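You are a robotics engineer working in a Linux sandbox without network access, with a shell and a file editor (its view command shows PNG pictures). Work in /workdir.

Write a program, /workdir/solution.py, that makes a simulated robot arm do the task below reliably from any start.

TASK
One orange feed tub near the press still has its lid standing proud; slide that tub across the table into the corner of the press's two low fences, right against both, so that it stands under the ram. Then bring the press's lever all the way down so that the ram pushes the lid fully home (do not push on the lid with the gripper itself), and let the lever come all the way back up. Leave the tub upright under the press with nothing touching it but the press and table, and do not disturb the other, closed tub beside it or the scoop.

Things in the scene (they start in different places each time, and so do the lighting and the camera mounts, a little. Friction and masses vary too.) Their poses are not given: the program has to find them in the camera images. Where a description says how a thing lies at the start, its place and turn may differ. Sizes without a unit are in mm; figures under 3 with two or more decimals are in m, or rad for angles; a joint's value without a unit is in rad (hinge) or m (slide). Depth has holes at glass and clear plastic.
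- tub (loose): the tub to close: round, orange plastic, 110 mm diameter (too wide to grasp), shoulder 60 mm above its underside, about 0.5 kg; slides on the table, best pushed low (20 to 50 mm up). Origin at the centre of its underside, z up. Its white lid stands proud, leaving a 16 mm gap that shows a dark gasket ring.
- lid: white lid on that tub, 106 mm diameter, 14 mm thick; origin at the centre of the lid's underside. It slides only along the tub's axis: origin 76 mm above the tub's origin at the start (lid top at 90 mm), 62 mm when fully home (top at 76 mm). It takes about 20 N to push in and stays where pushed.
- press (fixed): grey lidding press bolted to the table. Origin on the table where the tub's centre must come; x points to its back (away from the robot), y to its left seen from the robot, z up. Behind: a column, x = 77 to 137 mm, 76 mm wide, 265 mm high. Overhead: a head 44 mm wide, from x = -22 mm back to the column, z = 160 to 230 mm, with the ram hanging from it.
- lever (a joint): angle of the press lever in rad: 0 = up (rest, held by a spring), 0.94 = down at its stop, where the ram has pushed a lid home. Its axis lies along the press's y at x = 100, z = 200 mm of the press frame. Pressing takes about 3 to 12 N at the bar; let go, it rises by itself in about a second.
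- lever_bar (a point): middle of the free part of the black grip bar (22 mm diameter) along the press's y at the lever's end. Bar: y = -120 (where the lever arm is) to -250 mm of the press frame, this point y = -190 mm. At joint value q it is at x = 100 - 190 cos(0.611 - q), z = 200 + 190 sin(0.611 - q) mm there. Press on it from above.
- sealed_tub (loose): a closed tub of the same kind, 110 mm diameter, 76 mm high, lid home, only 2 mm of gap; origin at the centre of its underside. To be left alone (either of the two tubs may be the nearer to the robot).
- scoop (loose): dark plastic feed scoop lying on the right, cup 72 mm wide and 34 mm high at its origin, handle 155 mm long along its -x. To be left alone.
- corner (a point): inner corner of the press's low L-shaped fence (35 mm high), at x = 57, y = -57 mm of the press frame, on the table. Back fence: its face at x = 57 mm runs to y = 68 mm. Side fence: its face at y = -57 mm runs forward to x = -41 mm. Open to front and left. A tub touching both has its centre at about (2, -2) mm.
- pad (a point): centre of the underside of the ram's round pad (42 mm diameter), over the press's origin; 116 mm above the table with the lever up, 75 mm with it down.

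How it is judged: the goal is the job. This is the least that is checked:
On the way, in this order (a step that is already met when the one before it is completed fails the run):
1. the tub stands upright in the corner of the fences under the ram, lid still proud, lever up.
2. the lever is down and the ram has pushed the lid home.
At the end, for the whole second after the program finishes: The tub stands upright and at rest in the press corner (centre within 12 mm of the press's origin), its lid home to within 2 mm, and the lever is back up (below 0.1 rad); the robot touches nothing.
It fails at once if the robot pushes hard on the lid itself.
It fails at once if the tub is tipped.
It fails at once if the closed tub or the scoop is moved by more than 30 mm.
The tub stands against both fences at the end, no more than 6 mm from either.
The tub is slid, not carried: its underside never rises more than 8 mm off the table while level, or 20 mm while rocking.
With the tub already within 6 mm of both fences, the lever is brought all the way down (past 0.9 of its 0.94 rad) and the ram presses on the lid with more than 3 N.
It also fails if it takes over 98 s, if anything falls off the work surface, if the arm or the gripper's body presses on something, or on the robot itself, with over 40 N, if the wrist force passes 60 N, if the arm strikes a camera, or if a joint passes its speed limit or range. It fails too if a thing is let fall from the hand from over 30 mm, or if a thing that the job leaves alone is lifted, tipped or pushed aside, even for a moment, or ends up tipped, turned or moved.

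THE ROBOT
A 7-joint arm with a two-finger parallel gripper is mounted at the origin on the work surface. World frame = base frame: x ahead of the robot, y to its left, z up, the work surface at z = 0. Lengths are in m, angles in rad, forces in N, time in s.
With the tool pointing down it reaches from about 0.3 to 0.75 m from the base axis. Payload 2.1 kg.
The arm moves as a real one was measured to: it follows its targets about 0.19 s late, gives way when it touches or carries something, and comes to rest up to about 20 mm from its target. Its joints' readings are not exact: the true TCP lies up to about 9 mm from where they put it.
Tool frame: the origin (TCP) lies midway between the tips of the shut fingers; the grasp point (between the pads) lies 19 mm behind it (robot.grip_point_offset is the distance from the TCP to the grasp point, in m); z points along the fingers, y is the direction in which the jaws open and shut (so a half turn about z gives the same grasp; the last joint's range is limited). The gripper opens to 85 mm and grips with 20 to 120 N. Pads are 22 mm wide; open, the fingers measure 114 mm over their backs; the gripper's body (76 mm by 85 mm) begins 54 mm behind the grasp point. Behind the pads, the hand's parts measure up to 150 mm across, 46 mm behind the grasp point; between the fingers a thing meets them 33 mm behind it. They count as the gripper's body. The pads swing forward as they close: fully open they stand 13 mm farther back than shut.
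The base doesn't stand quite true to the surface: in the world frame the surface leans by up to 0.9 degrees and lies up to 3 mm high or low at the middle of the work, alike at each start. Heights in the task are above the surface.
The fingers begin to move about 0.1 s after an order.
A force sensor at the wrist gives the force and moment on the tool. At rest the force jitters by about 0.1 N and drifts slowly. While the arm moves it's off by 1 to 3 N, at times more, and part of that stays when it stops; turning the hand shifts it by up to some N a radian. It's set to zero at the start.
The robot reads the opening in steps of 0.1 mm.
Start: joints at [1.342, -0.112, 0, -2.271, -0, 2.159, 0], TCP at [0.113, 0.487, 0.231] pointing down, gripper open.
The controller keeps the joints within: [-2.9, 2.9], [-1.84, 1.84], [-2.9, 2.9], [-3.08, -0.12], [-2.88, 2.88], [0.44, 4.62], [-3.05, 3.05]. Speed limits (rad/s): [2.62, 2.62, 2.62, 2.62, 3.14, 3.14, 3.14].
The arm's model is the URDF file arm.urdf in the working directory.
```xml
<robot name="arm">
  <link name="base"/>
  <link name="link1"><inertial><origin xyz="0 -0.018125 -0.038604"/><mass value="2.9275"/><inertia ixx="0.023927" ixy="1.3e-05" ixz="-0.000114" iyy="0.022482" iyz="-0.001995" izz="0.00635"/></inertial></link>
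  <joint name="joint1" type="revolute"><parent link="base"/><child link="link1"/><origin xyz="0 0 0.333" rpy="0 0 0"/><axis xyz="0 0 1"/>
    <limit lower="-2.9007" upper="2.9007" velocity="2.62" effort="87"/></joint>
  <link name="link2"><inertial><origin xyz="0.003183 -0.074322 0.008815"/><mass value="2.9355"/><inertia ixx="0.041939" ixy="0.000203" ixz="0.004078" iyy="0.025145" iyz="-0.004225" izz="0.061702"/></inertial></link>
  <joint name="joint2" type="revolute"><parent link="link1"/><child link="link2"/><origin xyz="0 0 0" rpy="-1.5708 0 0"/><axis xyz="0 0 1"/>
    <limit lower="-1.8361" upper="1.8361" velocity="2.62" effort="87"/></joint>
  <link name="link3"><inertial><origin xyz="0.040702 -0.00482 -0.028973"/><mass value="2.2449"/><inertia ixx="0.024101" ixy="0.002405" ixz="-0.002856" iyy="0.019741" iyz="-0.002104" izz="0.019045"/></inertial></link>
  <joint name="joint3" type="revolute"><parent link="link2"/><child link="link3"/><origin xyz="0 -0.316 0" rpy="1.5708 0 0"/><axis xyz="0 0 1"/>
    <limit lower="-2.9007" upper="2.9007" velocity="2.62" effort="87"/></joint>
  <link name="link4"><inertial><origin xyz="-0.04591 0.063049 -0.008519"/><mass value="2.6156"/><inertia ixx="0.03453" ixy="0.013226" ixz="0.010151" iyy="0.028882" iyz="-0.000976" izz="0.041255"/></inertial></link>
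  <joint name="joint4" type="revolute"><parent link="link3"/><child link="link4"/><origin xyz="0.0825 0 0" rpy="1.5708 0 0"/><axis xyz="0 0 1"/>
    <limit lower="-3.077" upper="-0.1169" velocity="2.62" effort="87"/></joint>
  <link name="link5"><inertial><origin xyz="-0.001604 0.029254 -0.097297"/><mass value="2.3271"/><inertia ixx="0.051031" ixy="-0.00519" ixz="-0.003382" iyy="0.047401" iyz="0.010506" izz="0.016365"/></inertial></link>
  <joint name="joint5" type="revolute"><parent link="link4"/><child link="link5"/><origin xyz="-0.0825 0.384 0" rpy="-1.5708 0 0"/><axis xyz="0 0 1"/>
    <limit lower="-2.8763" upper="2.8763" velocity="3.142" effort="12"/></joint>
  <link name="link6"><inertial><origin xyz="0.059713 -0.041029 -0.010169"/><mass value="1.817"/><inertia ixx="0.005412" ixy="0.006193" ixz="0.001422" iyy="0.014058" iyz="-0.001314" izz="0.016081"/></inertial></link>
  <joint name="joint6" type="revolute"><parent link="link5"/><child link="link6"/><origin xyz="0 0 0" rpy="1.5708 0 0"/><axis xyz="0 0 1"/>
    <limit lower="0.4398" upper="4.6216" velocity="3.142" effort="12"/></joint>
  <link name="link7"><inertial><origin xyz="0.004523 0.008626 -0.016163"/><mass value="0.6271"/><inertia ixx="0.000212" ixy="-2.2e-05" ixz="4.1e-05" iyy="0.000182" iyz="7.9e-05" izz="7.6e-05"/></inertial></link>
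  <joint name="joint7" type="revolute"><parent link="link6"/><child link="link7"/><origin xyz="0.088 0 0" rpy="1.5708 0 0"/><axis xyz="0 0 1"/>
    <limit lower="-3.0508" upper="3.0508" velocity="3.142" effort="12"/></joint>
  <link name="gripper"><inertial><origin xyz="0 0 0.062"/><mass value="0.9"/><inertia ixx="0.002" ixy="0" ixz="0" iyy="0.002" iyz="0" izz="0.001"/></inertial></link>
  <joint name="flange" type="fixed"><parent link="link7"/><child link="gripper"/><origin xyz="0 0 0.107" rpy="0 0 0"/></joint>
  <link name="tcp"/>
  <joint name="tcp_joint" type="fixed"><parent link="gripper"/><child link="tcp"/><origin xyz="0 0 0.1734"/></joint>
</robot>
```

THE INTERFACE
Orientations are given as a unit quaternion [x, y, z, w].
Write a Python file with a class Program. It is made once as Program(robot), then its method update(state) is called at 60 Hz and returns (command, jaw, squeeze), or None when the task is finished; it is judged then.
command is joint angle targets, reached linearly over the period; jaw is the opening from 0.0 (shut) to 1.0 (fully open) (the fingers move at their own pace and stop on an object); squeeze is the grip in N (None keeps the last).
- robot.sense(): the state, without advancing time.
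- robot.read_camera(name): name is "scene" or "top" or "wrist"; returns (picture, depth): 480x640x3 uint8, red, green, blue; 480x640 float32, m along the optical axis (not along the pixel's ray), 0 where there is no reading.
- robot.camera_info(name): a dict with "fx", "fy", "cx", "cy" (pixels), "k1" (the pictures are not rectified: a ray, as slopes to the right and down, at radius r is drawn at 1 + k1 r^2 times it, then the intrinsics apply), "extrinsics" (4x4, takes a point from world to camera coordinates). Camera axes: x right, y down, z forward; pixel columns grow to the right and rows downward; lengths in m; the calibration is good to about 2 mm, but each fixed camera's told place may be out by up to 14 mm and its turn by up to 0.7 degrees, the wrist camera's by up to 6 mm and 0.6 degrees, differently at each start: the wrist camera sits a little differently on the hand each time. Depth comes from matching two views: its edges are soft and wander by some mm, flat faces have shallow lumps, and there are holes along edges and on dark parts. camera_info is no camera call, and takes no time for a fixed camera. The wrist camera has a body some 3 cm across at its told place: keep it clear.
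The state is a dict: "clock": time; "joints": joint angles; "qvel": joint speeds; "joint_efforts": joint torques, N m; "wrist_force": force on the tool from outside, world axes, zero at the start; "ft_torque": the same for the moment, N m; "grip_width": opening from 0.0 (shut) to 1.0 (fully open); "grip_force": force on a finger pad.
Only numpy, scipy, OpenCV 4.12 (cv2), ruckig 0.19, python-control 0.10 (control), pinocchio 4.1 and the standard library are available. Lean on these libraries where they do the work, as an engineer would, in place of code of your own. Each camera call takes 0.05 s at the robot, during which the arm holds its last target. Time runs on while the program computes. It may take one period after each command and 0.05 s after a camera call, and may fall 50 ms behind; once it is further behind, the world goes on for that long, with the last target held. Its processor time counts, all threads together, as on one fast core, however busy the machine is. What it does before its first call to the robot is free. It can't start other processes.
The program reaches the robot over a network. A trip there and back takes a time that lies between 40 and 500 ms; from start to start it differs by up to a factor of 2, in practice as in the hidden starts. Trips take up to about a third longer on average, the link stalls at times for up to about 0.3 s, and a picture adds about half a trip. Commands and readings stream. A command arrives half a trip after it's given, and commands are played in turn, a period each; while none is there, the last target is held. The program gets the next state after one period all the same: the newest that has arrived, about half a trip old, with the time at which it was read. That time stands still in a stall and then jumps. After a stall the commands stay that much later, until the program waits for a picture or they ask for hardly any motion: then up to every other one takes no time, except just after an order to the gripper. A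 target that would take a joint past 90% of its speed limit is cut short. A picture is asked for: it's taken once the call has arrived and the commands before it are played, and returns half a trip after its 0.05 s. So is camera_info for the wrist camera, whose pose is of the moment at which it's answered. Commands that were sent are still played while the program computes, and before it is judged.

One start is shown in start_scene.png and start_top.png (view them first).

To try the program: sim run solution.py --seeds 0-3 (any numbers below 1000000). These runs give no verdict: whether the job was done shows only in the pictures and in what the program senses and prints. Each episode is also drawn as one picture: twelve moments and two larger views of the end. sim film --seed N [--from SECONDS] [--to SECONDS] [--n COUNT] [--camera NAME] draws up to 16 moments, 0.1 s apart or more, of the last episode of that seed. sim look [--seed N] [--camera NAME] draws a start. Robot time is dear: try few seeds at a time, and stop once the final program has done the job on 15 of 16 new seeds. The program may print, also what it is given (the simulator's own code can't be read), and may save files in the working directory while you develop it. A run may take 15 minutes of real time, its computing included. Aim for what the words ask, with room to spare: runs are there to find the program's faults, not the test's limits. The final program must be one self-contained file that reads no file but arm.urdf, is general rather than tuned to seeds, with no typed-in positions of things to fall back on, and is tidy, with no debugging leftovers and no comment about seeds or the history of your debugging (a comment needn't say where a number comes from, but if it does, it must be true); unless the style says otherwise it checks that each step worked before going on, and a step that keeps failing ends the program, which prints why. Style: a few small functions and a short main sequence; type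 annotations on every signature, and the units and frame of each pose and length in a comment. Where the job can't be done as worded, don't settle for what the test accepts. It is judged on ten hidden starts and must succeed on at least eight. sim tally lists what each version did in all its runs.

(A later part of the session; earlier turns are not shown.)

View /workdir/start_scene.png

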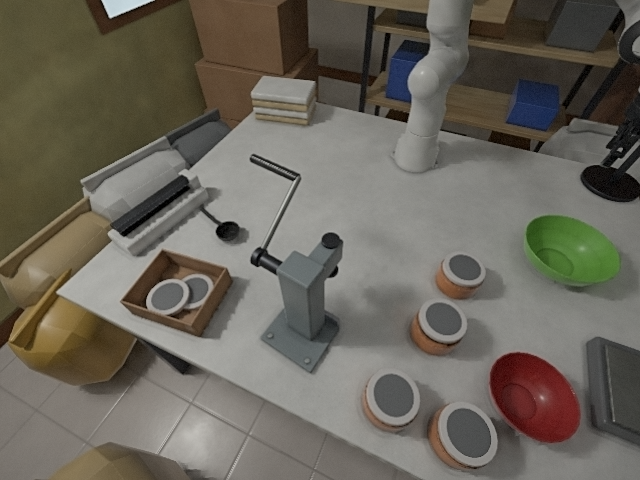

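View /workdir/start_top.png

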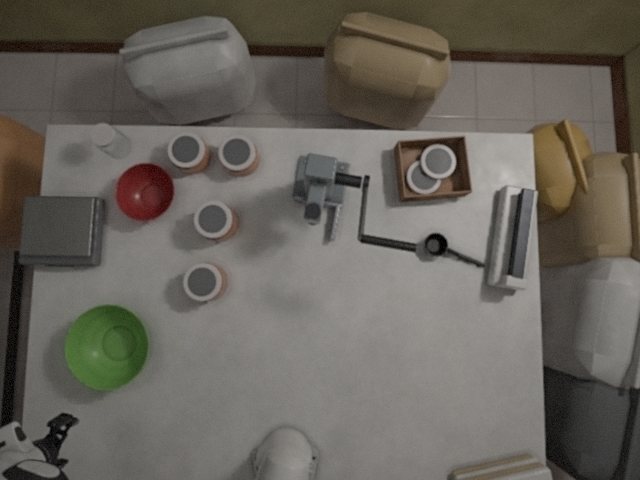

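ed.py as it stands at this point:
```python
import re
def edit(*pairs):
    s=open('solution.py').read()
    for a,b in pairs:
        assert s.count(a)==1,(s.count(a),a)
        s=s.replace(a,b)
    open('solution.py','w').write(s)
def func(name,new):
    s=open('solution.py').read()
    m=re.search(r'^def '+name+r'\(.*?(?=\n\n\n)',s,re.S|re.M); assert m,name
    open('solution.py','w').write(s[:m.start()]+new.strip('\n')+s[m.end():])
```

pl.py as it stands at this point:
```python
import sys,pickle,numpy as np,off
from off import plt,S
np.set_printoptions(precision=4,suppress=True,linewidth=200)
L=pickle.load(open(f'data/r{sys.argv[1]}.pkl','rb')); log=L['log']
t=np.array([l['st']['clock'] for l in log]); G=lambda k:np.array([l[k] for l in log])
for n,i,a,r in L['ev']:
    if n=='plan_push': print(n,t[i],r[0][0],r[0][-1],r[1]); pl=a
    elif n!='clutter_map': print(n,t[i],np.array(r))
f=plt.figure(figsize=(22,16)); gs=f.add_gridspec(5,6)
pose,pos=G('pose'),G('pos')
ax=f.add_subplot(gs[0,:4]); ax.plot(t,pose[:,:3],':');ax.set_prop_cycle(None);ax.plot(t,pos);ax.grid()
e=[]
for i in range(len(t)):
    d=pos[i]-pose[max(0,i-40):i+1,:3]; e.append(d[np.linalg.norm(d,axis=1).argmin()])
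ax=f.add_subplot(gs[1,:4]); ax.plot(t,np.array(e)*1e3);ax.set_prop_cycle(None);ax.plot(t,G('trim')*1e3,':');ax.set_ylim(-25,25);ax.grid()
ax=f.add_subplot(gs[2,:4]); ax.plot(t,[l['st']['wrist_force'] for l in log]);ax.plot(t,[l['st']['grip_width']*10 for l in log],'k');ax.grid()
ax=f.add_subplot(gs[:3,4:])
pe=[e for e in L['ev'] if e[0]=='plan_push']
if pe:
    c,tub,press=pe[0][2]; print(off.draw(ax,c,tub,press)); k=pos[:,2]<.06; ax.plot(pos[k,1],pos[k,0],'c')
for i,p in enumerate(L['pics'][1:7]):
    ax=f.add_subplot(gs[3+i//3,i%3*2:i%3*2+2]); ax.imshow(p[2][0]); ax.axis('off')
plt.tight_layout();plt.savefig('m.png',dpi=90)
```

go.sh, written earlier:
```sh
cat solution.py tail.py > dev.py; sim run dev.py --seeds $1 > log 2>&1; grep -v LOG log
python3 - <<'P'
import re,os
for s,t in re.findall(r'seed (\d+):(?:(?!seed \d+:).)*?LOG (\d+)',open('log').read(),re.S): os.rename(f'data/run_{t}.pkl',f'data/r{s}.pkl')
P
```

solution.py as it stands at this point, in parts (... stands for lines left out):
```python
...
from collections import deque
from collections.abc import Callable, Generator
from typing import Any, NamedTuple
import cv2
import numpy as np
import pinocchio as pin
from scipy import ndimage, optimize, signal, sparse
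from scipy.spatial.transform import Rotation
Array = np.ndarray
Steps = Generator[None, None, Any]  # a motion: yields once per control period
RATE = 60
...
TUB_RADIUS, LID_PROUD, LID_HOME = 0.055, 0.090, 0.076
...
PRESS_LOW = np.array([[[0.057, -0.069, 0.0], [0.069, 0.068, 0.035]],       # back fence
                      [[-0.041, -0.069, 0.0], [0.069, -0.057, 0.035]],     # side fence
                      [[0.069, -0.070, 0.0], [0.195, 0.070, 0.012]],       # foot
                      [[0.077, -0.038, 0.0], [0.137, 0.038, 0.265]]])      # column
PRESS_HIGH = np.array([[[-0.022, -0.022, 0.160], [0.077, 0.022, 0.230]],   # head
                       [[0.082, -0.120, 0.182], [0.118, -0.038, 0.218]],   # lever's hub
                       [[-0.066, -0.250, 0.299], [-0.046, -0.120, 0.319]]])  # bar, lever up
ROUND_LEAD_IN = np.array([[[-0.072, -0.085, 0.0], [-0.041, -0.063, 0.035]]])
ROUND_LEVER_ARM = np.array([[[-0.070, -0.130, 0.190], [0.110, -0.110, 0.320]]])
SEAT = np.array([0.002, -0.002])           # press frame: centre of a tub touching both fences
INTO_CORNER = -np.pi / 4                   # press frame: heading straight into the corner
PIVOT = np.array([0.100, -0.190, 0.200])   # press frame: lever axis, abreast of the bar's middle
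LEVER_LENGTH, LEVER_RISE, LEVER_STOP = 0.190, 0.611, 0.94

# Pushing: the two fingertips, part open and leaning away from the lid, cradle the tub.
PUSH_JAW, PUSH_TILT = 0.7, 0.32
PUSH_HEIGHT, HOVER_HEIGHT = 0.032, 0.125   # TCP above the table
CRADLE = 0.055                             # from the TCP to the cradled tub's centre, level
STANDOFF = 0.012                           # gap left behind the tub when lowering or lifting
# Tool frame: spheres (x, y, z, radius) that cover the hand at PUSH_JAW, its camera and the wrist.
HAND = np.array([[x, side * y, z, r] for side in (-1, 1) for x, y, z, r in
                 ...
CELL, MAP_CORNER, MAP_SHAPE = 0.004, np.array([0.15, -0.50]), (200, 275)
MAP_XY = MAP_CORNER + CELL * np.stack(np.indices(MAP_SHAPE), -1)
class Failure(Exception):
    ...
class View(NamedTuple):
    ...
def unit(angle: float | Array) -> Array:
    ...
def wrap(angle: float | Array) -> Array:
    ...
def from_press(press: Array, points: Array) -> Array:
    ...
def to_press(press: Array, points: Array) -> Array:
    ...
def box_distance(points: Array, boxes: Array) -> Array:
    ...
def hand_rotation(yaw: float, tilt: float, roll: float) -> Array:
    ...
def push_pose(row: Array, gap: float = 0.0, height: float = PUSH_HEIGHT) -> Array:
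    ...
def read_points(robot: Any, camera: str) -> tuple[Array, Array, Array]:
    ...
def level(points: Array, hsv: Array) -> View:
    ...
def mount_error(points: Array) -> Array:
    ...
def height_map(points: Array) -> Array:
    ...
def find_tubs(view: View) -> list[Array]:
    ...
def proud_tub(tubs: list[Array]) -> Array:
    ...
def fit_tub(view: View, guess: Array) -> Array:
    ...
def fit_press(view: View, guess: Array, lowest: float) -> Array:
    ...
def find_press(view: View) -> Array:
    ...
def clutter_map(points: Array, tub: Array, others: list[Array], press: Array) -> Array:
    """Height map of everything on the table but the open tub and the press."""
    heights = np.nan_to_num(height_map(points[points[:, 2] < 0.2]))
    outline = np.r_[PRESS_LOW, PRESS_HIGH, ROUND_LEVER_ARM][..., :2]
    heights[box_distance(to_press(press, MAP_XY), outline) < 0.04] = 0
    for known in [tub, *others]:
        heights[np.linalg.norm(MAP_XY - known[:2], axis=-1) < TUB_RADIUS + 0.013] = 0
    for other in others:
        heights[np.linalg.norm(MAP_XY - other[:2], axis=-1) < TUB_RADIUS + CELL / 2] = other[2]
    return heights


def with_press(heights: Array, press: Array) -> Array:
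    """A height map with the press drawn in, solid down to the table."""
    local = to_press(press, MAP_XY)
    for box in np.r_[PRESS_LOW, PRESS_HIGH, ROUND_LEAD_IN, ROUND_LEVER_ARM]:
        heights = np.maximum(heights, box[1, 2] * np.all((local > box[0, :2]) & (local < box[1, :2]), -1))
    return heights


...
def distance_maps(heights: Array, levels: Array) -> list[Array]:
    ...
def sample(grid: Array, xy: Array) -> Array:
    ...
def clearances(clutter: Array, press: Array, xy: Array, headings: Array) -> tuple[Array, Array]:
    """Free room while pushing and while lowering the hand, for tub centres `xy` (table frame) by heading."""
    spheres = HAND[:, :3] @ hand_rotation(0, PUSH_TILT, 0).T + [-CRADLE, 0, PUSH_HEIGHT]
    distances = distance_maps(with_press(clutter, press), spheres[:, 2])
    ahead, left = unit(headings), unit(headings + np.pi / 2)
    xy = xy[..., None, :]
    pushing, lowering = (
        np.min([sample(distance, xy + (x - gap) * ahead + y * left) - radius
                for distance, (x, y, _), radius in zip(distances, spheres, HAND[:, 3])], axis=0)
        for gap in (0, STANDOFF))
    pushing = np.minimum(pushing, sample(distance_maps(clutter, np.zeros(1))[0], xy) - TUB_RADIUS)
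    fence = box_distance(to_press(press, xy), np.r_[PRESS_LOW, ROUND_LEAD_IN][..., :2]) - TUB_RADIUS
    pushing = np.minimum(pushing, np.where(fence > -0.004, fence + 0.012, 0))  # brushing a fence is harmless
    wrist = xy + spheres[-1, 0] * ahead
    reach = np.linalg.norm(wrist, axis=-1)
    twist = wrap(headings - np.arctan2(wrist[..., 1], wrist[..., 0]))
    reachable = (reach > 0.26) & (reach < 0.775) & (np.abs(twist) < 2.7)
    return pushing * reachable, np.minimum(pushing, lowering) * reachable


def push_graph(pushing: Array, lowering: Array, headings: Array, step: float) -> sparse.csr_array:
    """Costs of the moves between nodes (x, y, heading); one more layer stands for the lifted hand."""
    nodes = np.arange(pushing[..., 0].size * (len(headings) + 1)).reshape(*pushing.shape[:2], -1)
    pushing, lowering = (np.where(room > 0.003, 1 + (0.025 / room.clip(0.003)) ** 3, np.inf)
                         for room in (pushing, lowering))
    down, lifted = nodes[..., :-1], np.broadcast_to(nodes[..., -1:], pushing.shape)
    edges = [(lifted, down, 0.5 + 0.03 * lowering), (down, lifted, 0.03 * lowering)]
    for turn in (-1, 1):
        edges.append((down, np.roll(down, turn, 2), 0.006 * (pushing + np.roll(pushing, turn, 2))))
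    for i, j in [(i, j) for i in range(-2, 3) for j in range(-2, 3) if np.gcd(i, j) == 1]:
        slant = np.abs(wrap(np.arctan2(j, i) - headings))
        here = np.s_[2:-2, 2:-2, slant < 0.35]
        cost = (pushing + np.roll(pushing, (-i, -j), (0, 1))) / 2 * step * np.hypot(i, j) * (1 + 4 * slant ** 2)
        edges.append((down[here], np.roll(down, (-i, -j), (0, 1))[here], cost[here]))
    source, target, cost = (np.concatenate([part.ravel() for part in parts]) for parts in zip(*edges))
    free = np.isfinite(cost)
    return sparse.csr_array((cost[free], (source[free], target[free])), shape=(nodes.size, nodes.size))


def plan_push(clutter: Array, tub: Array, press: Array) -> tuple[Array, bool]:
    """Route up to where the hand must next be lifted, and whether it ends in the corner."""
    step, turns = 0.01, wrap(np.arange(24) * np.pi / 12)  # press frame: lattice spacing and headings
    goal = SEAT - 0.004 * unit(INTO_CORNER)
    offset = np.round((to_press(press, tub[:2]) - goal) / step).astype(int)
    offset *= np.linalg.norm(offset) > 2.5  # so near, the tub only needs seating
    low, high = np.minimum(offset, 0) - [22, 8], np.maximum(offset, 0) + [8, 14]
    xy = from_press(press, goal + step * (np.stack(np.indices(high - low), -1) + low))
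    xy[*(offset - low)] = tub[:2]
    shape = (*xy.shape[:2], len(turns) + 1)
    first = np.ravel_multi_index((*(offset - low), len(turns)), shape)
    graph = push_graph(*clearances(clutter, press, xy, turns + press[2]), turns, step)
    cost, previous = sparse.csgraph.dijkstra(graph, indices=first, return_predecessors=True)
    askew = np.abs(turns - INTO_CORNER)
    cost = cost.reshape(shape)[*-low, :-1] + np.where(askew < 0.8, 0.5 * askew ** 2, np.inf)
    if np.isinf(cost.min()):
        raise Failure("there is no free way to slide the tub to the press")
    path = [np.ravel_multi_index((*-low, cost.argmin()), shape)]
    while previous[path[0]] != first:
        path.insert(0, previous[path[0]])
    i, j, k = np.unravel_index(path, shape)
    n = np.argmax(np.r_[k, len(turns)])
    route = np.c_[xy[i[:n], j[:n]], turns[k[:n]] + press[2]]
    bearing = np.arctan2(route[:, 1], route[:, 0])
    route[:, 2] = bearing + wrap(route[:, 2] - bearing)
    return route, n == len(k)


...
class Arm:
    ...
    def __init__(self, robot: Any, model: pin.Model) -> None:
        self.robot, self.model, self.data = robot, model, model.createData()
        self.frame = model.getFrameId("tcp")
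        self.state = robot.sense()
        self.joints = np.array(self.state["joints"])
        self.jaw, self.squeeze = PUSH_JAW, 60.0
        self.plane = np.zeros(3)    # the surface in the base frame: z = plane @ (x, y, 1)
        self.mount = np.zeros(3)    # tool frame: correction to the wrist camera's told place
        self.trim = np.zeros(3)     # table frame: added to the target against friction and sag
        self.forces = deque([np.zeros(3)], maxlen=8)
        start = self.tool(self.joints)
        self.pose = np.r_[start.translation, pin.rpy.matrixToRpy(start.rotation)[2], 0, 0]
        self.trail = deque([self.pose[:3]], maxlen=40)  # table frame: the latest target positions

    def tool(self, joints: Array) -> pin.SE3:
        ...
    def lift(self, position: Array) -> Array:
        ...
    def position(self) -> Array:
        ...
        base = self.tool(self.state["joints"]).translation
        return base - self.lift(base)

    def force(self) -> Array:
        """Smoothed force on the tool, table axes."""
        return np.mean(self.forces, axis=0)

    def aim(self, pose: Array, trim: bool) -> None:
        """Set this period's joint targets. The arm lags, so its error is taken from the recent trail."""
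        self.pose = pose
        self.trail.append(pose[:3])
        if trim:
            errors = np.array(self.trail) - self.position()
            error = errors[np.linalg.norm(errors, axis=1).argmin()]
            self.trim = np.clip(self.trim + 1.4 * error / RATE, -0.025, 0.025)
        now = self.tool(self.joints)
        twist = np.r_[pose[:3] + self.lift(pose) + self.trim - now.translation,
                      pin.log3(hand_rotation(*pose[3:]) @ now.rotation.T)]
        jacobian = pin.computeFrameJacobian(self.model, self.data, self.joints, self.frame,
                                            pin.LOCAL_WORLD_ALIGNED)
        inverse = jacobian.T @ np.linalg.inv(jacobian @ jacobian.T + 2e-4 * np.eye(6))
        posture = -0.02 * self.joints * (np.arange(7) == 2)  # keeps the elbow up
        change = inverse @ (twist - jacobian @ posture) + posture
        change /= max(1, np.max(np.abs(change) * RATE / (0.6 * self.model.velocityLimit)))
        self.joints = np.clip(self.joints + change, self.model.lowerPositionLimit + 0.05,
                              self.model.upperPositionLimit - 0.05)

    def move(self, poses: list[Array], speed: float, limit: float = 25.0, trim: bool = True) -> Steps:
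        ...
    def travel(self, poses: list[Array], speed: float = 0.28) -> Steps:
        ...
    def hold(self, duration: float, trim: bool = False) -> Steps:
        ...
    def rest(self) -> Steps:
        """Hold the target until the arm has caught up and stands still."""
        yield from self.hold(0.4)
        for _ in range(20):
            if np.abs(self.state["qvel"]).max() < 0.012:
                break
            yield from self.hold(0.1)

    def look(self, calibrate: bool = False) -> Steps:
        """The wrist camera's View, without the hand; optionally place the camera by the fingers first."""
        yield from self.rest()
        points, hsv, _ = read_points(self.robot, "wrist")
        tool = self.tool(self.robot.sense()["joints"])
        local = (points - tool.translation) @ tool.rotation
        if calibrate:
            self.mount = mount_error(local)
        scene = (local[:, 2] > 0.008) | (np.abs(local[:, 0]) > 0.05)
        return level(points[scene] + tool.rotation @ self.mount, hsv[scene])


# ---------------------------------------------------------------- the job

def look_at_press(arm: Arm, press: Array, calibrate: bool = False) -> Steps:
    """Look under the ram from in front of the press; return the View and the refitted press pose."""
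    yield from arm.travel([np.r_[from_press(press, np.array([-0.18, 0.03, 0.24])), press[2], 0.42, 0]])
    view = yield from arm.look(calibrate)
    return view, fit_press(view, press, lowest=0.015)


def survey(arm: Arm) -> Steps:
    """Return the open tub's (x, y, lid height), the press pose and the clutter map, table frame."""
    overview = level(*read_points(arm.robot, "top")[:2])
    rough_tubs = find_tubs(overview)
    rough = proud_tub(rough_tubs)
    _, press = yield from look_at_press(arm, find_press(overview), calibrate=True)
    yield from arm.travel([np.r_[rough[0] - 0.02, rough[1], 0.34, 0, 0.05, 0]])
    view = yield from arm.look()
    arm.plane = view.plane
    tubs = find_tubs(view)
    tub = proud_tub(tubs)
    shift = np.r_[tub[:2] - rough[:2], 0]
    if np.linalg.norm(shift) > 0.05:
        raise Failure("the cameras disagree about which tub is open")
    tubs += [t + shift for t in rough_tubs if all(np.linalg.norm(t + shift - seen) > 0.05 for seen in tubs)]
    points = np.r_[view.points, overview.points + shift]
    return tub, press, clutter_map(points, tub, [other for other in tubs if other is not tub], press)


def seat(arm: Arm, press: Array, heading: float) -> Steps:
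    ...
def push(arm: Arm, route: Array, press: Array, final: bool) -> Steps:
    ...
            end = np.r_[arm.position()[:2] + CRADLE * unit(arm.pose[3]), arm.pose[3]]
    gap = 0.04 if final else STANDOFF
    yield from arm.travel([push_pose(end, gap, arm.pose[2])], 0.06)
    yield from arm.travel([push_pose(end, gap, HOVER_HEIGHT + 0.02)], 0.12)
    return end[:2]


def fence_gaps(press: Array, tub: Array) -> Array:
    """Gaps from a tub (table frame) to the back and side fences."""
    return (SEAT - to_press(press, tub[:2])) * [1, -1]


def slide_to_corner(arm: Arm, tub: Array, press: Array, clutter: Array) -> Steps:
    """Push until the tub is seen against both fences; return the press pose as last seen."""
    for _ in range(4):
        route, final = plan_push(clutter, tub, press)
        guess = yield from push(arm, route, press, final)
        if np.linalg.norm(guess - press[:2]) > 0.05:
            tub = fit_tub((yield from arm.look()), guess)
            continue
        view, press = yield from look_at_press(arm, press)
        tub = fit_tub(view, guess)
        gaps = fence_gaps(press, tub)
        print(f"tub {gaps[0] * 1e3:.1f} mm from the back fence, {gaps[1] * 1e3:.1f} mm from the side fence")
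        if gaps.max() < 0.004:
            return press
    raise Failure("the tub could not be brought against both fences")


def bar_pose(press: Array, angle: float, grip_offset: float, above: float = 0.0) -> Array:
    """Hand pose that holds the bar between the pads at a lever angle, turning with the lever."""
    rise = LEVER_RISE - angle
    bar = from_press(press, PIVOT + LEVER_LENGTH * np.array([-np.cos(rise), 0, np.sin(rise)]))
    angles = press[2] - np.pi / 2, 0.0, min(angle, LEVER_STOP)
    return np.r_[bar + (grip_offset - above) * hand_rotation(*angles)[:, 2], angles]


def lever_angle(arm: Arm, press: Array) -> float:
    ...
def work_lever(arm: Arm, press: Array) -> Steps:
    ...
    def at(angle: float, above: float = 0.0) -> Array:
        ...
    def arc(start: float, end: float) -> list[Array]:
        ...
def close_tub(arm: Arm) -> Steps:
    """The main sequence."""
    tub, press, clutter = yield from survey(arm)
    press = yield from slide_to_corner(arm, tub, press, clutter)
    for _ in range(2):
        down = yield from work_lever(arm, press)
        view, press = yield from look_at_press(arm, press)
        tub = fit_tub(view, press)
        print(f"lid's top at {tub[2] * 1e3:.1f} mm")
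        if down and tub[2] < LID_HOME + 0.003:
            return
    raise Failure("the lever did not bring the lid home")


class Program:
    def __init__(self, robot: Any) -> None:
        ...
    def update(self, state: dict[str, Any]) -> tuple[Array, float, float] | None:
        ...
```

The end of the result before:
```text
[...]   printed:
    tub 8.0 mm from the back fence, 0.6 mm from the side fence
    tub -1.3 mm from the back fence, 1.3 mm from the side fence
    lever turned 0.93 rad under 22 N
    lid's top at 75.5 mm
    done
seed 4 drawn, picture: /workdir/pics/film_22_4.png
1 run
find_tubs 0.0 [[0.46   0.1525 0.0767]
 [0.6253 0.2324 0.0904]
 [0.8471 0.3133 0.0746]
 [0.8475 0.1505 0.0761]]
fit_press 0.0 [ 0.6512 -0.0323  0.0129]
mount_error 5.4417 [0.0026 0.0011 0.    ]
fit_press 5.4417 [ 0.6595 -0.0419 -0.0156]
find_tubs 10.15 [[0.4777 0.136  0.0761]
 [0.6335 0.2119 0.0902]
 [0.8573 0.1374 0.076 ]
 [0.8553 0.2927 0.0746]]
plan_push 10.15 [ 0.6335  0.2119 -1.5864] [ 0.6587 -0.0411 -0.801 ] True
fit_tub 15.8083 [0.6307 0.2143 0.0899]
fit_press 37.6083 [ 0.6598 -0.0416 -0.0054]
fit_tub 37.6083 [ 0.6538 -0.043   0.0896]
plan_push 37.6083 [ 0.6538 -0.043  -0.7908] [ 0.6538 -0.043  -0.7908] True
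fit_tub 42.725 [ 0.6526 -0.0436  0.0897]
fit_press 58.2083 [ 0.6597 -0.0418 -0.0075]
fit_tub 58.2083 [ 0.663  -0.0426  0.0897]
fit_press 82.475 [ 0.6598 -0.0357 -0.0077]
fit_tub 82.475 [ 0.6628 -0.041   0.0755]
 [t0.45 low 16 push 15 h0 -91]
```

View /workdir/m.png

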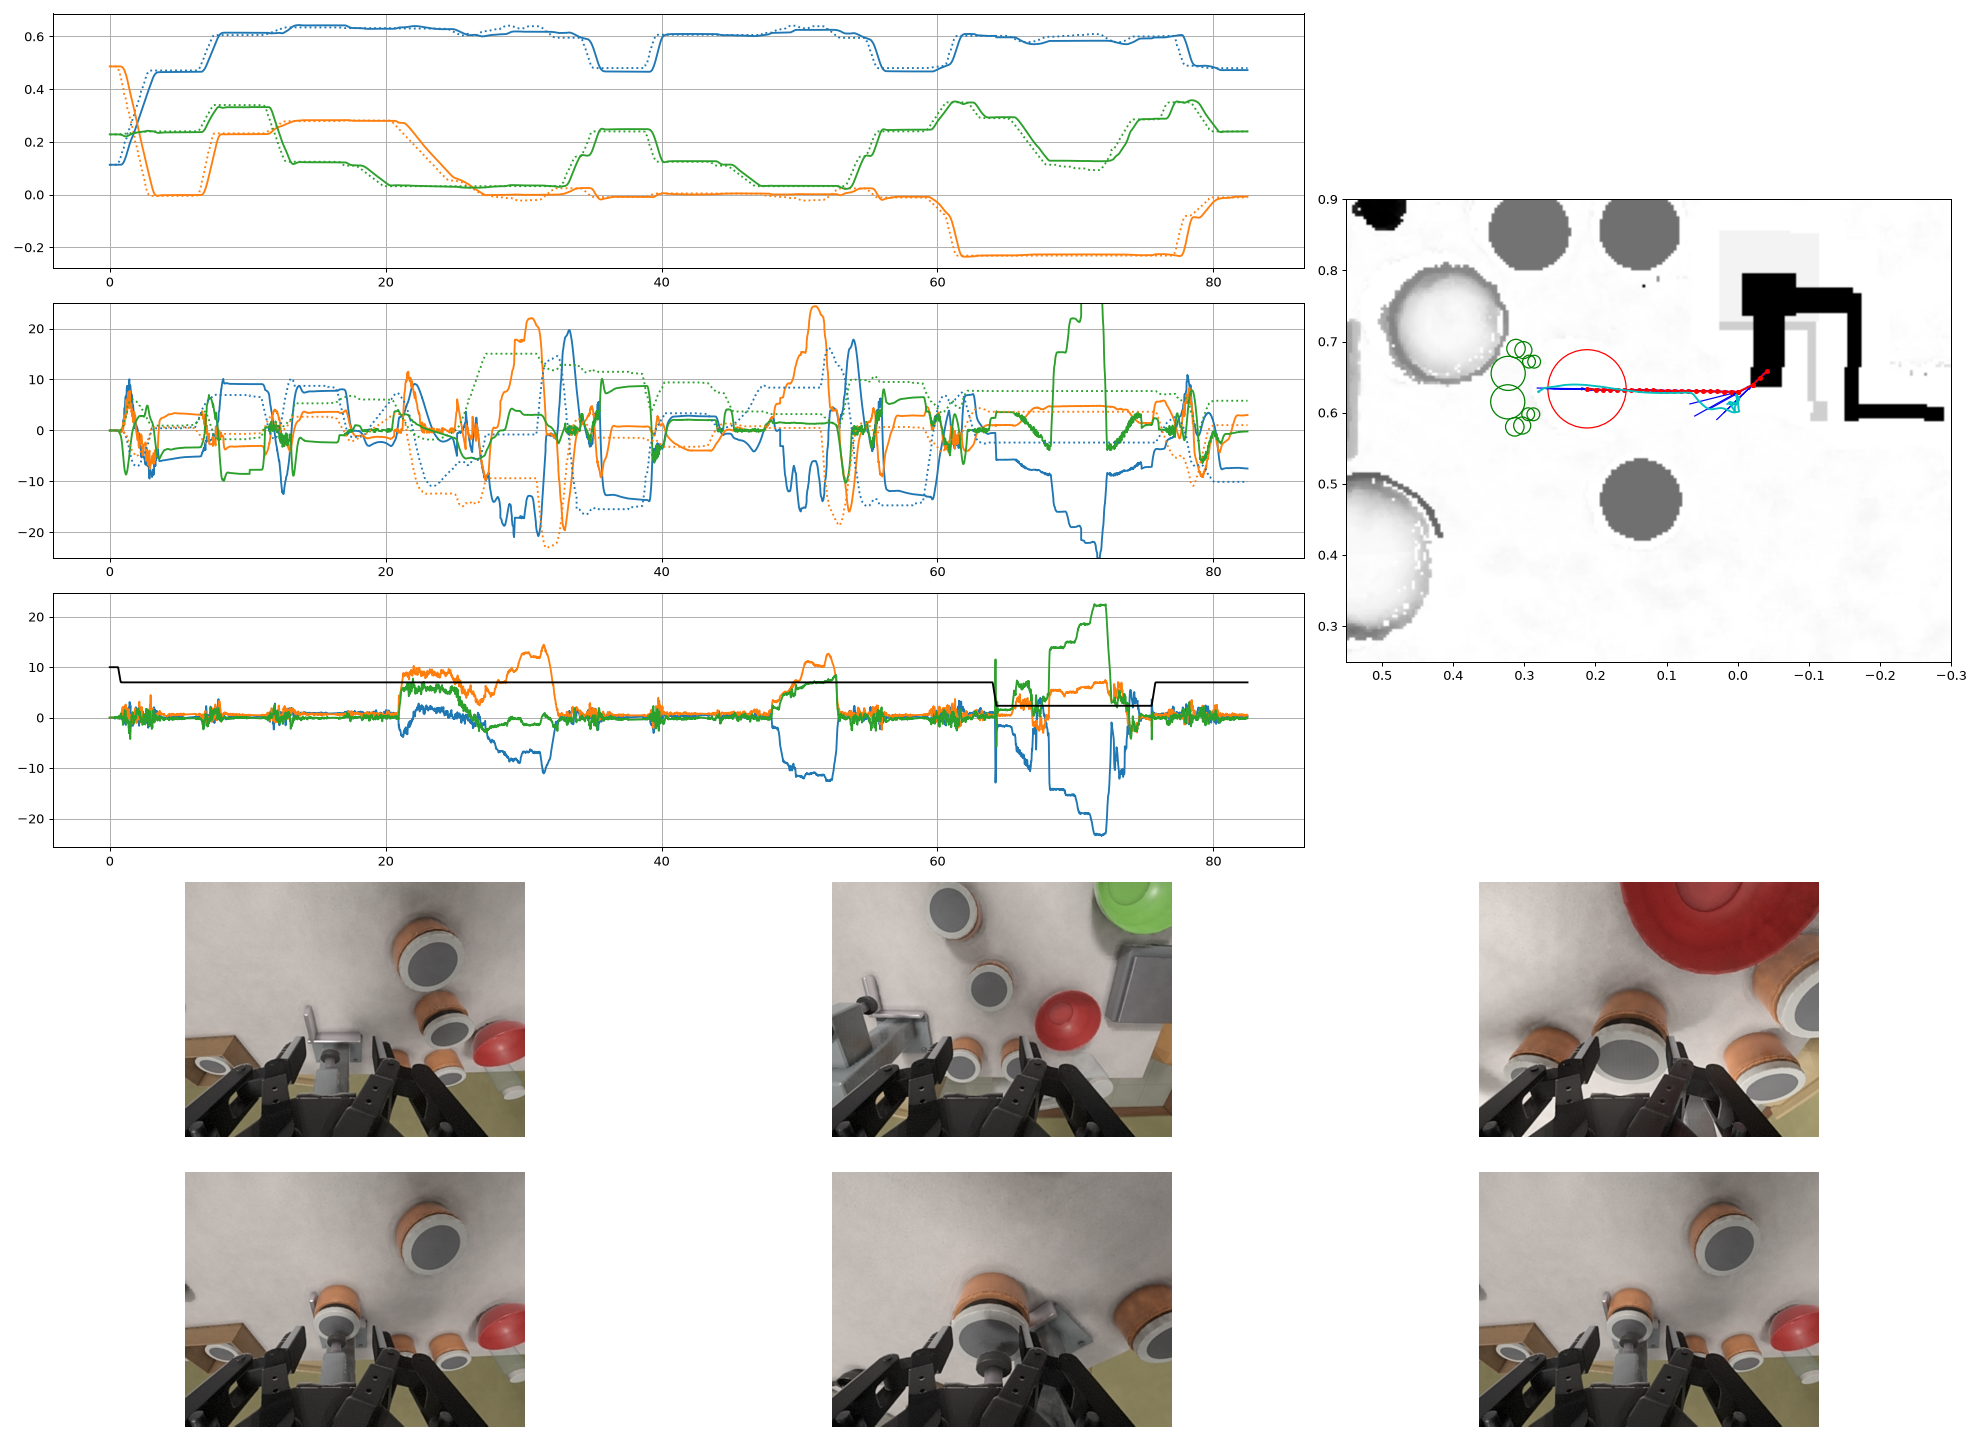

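```bash
cd /workdir; export OMP_NUM_THREADS=1 OPENBLAS_NUM_THREADS=1
python3 - <<'E'
import pickle,numpy as np
L=pickle.load(open('data/r4.pkl','rb'))['log']
for l in L:
    t=l['st']['clock']
    if 2.9<t<4.6 and round(t*60)%6==0: print(round(t,2),abs(l['st']['qvel']).max().round(3),l['pos'].round(4),l['pose'][:3].round(3))
from ed import *
s=open('solution.py').read()
a=s.index('    def aim(self'); b=s.index('    def look(self')
s=s[:a]+'''    def off_track(self) -> Array:
        """Table-frame way from the TCP to its track; the arm lags, so to the nearest recent target."""
        errors = np.array(self.trail) - self.position()
        return errors[np.linalg.norm(errors, axis=1).argmin()]

    def aim(self, pose: Array, error: Array | float = 0.0) -> None:
        """Set this period's joint targets for a hand pose, and trim away a table-frame error."""
        self.pose = pose
        self.trail.append(pose[:3])
        self.trim = np.clip(self.trim + TRIM_RATE * error / RATE, -0.05, 0.05)
        now = self.tool(self.joints)
        twist = np.r_[pose[:3] + self.lift(pose) + self.trim - now.translation,
                      pin.log3(hand_rotation(*pose[3:]) @ now.rotation.T)]
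        jacobian = pin.computeFrameJacobian(self.model, self.data, self.joints, self.frame,
                                            pin.LOCAL_WORLD_ALIGNED)
        inverse = jacobian.T @ np.linalg.inv(jacobian @ jacobian.T + 2e-4 * np.eye(6))
        posture = -0.02 * self.joints * (np.arange(7) == 2)  # keeps the elbow up
        change = inverse @ (twist - jacobian @ posture) + posture
        change /= max(1, np.max(np.abs(change) * RATE / (0.6 * self.model.velocityLimit)))
        self.joints = np.clip(self.joints + change, self.model.lowerPositionLimit + 0.05,
                              self.model.upperPositionLimit - 0.05)

    def move(self, poses: list[Array], speed: float, limit: float,
             error: Callable[[], Array] | None = None) -> Steps:
        """Pass smoothly through hand poses; stop and return False if the force exceeds `limit`."""
        poses = np.array([self.pose, *poses])
        spans = np.diff(poses, axis=0)
        times = np.maximum(np.linalg.norm(spans[:, :3], axis=1) / speed,
                           np.abs(spans[:, 3:]).max(1) / min(1.1, 11 * speed))
        times = np.r_[0, np.cumsum(times + 1e-6)] * RATE
        window = signal.windows.hann(RATE // 2 + 1)
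        ticks = np.arange(1 - len(window), times[-1] + len(window))
        path = np.array([np.convolve(np.interp(ticks, times, axis), window / window.sum(), "valid")
                         for axis in poses.T]).T
        for pose in path:
            if np.linalg.norm(self.force()) > limit:
                return False
            self.aim(pose, error() if error else 0.0)
            yield
        return True

    def travel(self, poses: list[Array], speed: float = 0.28) -> Steps:
        """A move through free space."""
        if not (yield from self.move(poses, speed, 20, self.off_track)):
            raise Failure("the hand met something on its way")

    def hold(self, duration: float, error: Callable[[], Array] | None = None) -> Steps:
        for _ in range(round(duration * RATE)):
            self.aim(self.pose, error() if error else 0.0)
            yield

    def lean(self, force: Array, duration: float) -> Steps:
        """Give or advance until the hand exerts `force` (table axes)."""
        yield from self.hold(duration, lambda: (force + self.force()) / STIFFNESS)

    def reset_trim(self, trim: Array) -> None:
        """Go back to an earlier trim without a jump: the next move works off the difference."""
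        self.pose = self.pose + np.r_[self.trim - trim, 0, 0, 0]
        self.trim = trim

    def settle(self) -> Steps:
        """Close in on the target in free space, then take the force there as zero."""
        for _ in range(8):
            yield from self.hold(0.25, self.off_track)
            if np.linalg.norm(self.position() - self.pose[:3]) < 0.002:
                break
        self.zero = np.mean(self.forces, axis=0)

    def rest(self) -> Steps:
        """Hold the target until the arm has caught up and stands still."""
        yield from self.hold(0.4)
        for _ in range(10):
            before = self.position()
            yield from self.hold(0.15)
            if np.linalg.norm(self.position() - before) < 0.0005:
                break

'''+s[b:]
open('solution.py','w').write(s)
edit(('''RATE = 60
''','''RATE = 60         # control periods a second
TRIM_RATE = 1.4   # 1/s: how fast errors are trimmed away; slow enough for the link's delay
STIFFNESS = 600   # N/m: roughly how the arm gives way at the TCP
'''),
('''        return np.mean(self.forces, axis=0)
''','''        return np.mean(self.forces, axis=0) - self.zero
'''),
('''        self.forces = deque([np.zeros(3)], maxlen=8)
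''','''        self.forces, self.zero = deque([np.zeros(3)], maxlen=8), np.zeros(3)
'''),
('''ROUND_LEAD_IN = np.array([[[-0.072, -0.085, 0.0], [-0.041, -0.063, 0.035]]])
''',''),
('PRESS_HIGH, ROUND_LEAD_IN, ','PRESS_HIGH, '),('np.r_[PRESS_LOW, ROUND_LEAD_IN][..., :2]','PRESS_LOW[..., :2]'),
('''    for other in others:
        heights[np.linalg.norm(MAP_XY - other''','''    blobs = ndimage.label(heights > 0.012, np.ones((3, 3)))[0]
    heights[np.bincount(blobs.ravel())[blobs] < 8] = 0  # specks of stray depth
    for other in others:
        heights[np.linalg.norm(MAP_XY - other'''),
('''    pushing, lowering = (np.where(room > 0.003, 1 + (0.025 / room.clip(0.003)) ** 3, np.inf)
                         for room in (pushing, lowering))
''',''),
('''def push_graph(''','''def crowding(room: Array) -> Array:
    """Factor on a move's cost for the free room it leaves."""
    return np.where(room > 0.003, 1 + (0.025 / room.clip(0.003)) ** 3, np.inf)


def push_graph('''),
('''    graph = push_graph(*clearances(clutter, press, xy, turns + press[2]), turns, step)
''','''    pushing, lowering = map(crowding, clearances(clutter, press, xy, turns + press[2]))
    graph = push_graph(pushing, lowering, turns, step)
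'''),
('''[*-low, :-1] + np.where(''','''[*-low, :-1] + 0.03 * lowering[*-low] + np.where('''),
('''    _, press = yield from look_at_press(arm, find_press(overview), calibrate=True)
''','''    press = find_press(overview)
    press = fit_press((yield from look_at_press(arm, press, calibrate=True)), press, lowest=0.015)
'''),
('''press, calibrate: bool = False) -> Steps:
    """Look under the ram from in front of the press; return the View and the refitted press pose."""'''.replace('press, c','press: Array, c'),'''press: Array, calibrate: bool = False) -> Steps:
    """Return the View under the ram from in front of the press."""'''),
('''    view = yield from arm.look(calibrate)
    return view, fit_press(view, press, lowest=0.015)
''','''    return (yield from arm.look(calibrate))
'''),
)
func('seat','''
def seat(arm: Arm, press: Array) -> Steps:
    """Lean the cradled tub on the back fence, the side fence and then both, keeping it in the cradle."""
    heading = arm.pose[3]
    for turn, duration in [(0.55, 1.5), (-0.55, 1.5), (0.0, 0.8)]:
        direction = np.clip(press[2] + INTO_CORNER + turn, heading - 0.75, heading + 0.75)
        yield from arm.lean(np.r_[SEAT_FORCE * unit(direction), 0], duration)
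''')
func('push','''
def push(arm: Arm, route: Array, final: bool, press: Array) -> Steps:
    """Lower the hand behind the tub, slide it along the route and lift; return about where it is (table frame)."""
    def off_track_lightly() -> Array:  # bearing down on the tub would only add friction
        return arm.off_track() + [0, 0, arm.force()[2] / STIFFNESS]

    yield from arm.travel([push_pose(route[0], STANDOFF, HOVER_HEIGHT)])
    seen = fit_tub((yield from arm.look()), route[0])
    route = route + np.outer(np.linspace(1, 0, len(route)), np.r_[seen[:2] - route[0, :2], 0])
    yield from arm.travel([push_pose(route[0], STANDOFF, HOVER_HEIGHT - 0.018)], 0.05)
    yield from arm.settle()
    end = route[0]
    if (yield from arm.move([push_pose(end, STANDOFF)], 0.04, 6, arm.off_track)):
        trim = arm.trim
        if (yield from arm.move([push_pose(row) for row in route], 0.05, 18, off_track_lightly)) and final:
            yield from seat(arm, press)
        yield from arm.rest()
        end = np.r_[arm.position()[:2] + CRADLE * unit(arm.pose[3]), arm.pose[3]]
        arm.reset_trim(trim)
        yield from arm.move([push_pose(end, STANDOFF)], 0.06, np.inf)
        yield from arm.hold(0.3)
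        yield from arm.settle()
    yield from arm.travel([push_pose(end, STANDOFF, HOVER_HEIGHT + 0.02)], 0.08)
    return end[:2]
''')
func('slide_to_corner','''
def slide_to_corner(arm: Arm, tub: Array, press: Array, clutter: Array) -> Steps:
    """Push, look and push again until the tub is seen against both fences."""
    for _ in range(4):
        guess = yield from push(arm, *plan_push(clutter, tub, press), press)
        at_press = np.linalg.norm(guess - press[:2]) < 0.05
        tub = fit_tub((yield from look_at_press(arm, press) if at_press else arm.look()), guess)
        back, side = (SEAT - to_press(press, tub[:2])) * [1, -1]
        print(f"tub {back * 1e3:.1f} mm from the back fence, {side * 1e3:.1f} mm from the side fence")
        if max(back, side) < 0.004:
            return
    raise Failure("the tub could not be brought against both fences")
''')
s=open('solution.py').read()
a=s.index('def fence_gaps'); b=s.index('def slide_to_corner'); s=s[:a]+s[b:]
a=s.index('def bar_pose'); b=s.index('class Program')
s=s[:a]+'''def bar_pose(arm: Arm, press: Array, angle: float, above: float = 0.0) -> Array:
    """Hand pose with the bar between the pads at a lever angle (or `above` that), turned with the lever."""
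    rise = LEVER_RISE - angle
    bar = from_press(press, PIVOT + LEVER_LENGTH * np.array([-np.cos(rise), 0, np.sin(rise)]))
    angles = press[2] - np.pi / 2, 0.0, angle
    return np.r_[bar + (arm.robot.grip_point_offset - above) * hand_rotation(*angles)[:, 2], angles]


def lever_angle(arm: Arm, press: Array) -> float:
    """Lever angle that the measured grasp point stands for."""
    grasp = arm.position() - arm.robot.grip_point_offset * arm.tool(arm.state["joints"]).rotation[:, 2]
    x, _, z = to_press(press, grasp) - PIVOT
    return LEVER_RISE - np.arctan2(z, -x)


def take_bar(arm: Arm, press: Array) -> Steps:
    """From above the bar, close the fingers on it; return whether they hold it."""
    yield from arm.settle()
    if not (yield from arm.move([bar_pose(arm, press, 0)], 0.07, 8, arm.off_track)):
        return False
    yield from arm.settle()
    for arm.jaw in np.linspace(PUSH_JAW, 0, RATE):
        yield from arm.hold(1 / RATE)
    yield from arm.hold(0.3)
    return 0.18 < arm.state["grip_width"] < 0.35


def stroke(arm: Arm, press: Array) -> Steps:
    """Bring the held bar down, lean it on its stop and guide it back; return whether it reached the stop."""
    start, trim = lever_angle(arm, press), arm.trim
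    arc = [bar_pose(arm, press, angle) for angle in np.linspace(0, LEVER_STOP, 25)]
    rise = LEVER_RISE - LEVER_STOP
    onward = np.r_[-np.sin(rise) * unit(press[2]), -np.cos(rise)]  # table axes: the bar's way at the stop
    yield from arm.move(arc, 0.07, 35)
    for _ in range(8):
        yield from arm.lean(LEVER_FORCE * onward, 0.6)
        turned, load = lever_angle(arm, press) - start, -arm.force() @ onward
        if down := turned > 0.88 and load > LEVER_FORCE - 3:
            break
    print(f"lever turned {turned:.2f} rad under {load:.0f} N")
    arm.reset_trim(trim)
    yield from arm.move(arc[:0:-1], 0.09, np.inf)
    yield from arm.rest()
    return down


def work_lever(arm: Arm, press: Array) -> Steps:
    """Work the lever once and let go; return whether it went all the way down."""
    above = bar_pose(arm, press, 0, above=0.06)
    aside = np.r_[from_press(press, np.array([-0.17, -0.04])), above[2:]]
    yield from arm.travel([aside, above])
    down = (yield from take_bar(arm, press)) and (yield from stroke(arm, press))
    arm.jaw = PUSH_JAW
    yield from arm.hold(0.7)
    yield from arm.travel([above], 0.12)
    points = to_press(press, (yield from arm.look()).points)
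    if np.sum(box_distance(points, PRESS_HIGH[-1:]) < 0.005) < 200:
        raise Failure("the lever has not come back up")
    yield from arm.travel([aside])
    return down


def close_tub(arm: Arm) -> Steps:
    """The main sequence."""
    tub, press, clutter = yield from survey(arm)
    yield from slide_to_corner(arm, tub, press, clutter)
    for _ in range(2):
        down = yield from work_lever(arm, press)
        lid = fit_tub((yield from look_at_press(arm, press)), press)[2]
        print(f"lid's top at {lid * 1e3:.1f} mm")
        if down and lid < LID_HOME + 0.002:
            return
    raise Failure("the lever did not bring the lid home")


'''+s[b:]
s=s.replace('''LEVER_LENGTH, LEVER_RISE, LEVER_STOP = 0.190, 0.611, 0.94
''','''LEVER_LENGTH, LEVER_RISE, LEVER_STOP = 0.190, 0.611, 0.94
SEAT_FORCE, LEVER_FORCE = 14.0, 22.0       # leant on the fences and on the lever's stop
''')
open('solution.py','w').write(s)
E
bash go.sh 4; python3 pl.py 4
```

View /workdir/m.png

```text
3.0 0.457 [0.4235 0.0427 0.2408] [ 0.471 -0.005  0.24 ]
3.09 0.45 [0.4372 0.0242 0.2407] [ 0.471 -0.005  0.24 ]
3.11 0.447 [0.4395 0.0212 0.2406] [ 0.471 -0.005  0.24 ]
3.19 0.397 [0.4496 0.0084 0.2398] [ 0.471 -0.005  0.24 ]
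3.21 0.381 [0.4512 0.0065 0.2395] [ 0.471 -0.005  0.24 ]
3.29 0.28 [ 0.4578 -0.0006  0.2377] [ 0.471 -0.005  0.24 ]
3.31 0.258 [ 0.4588 -0.0014  0.2374] [ 0.471 -0.005  0.24 ]
3.31 0.258 [ 0.4588 -0.0014  0.2374] [ 0.471 -0.005  0.24 ]
3.4 0.152 [ 0.4625 -0.0038  0.2356] [ 0.471 -0.005  0.24 ]
3.49 0.106 [ 0.4642 -0.0038  0.2346] [ 0.471 -0.005  0.24 ]
3.51 0.108 [ 0.4644 -0.0036  0.2345] [ 0.471 -0.005  0.24 ]
3.6 0.112 [ 0.4648 -0.0028  0.2345] [ 0.471 -0.005  0.24 ]
3.6 0.112 [ 0.4648 -0.0028  0.2345] [ 0.471 -0.005  0.24 ]
3.6 0.112 [ 0.4648 -0.0028  0.2345] [ 0.471 -0.005  0.24 ]
3.61 0.112 [ 0.4648 -0.0028  0.2345] [ 0.471 -0.005  0.24 ]
3.69 0.104 [ 0.4649 -0.0024  0.2349] [ 0.471 -0.005  0.24 ]
3.71 0.104 [ 0.4649 -0.0023  0.235 ] [ 0.471 -0.005  0.24 ]
3.8 0.098 [ 0.465  -0.0021  0.2355] [ 0.471 -0.005  0.24 ]
3.9 0.095 [ 0.465  -0.0021  0.2359] [ 0.471 -0.005  0.24 ]
4.2 0.087 [ 0.4651 -0.0016  0.2364] [ 0.471 -0.005  0.24 ]
4.3 0.045 [ 0.4652 -0.0014  0.2363] [ 0.471 -0.005  0.24 ]
4.4 0.042 [ 0.4652 -0.0014  0.2362] [ 0.471 -0.005  0.24 ]
4.5 0.066 [ 0.4653 -0.0014  0.2362] [ 0.471 -0.005  0.24 ]
seed 4: ran (83.28 s, 1.55 s of it while the program computed)
  peaks (forces smoothed over 0.04 s; joint_speed as a share of its limit): {'wrist_N': 21.58, 'joint_speed': 0.61}
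  printed:
    tub -0.3 mm from the back fence, 4.0 mm from the side fence
    tub -0.1 mm from the back fence, 1.5 mm from the side fence
    lever turned 0.93 rad under 21 N
    lid's top at 75.5 mm
    done
seed 4 drawn, picture: /workdir/pics/film_23_4.png
1 run
find_tubs 0.0 [[0.46   0.1525 0.0767]
 [0.6253 0.2324 0.0904]
 [0.8471 0.3133 0.0746]
 [0.8475 0.1505 0.0761]]
fit_press 0.0 [ 0.6512 -0.0323  0.0129]
mount_error 3.9667 [0.0027 0.001  0.    ]
fit_press 3.9667 [ 0.6596 -0.0412 -0.0088]
find_tubs 7.225 [[0.4779 0.1362 0.0761]
 [0.6339 0.2114 0.0901]
 [0.8568 0.1385 0.0761]
 [0.8557 0.2923 0.0746]]
plan_push 7.225 [ 0.6339  0.2114 -1.5796] [ 0.6587 -0.0403 -0.7942] True
fit_tub 10.9 [0.6306 0.2143 0.0899]
fit_tub 33.8417 [ 0.6619 -0.0392  0.0896]
plan_push 33.8417 [ 0.6619 -0.0392 -0.7942] [ 0.6619 -0.0392 -0.7942] True
fit_tub 36.8167 [ 0.6603 -0.0442  0.0897]
fit_tub 55.2083 [ 0.6617 -0.0417  0.0895]
fit_tub 81.175 [ 0.6619 -0.039   0.0755]
 [t0.47 low 31 push 15 h0 -91]
```

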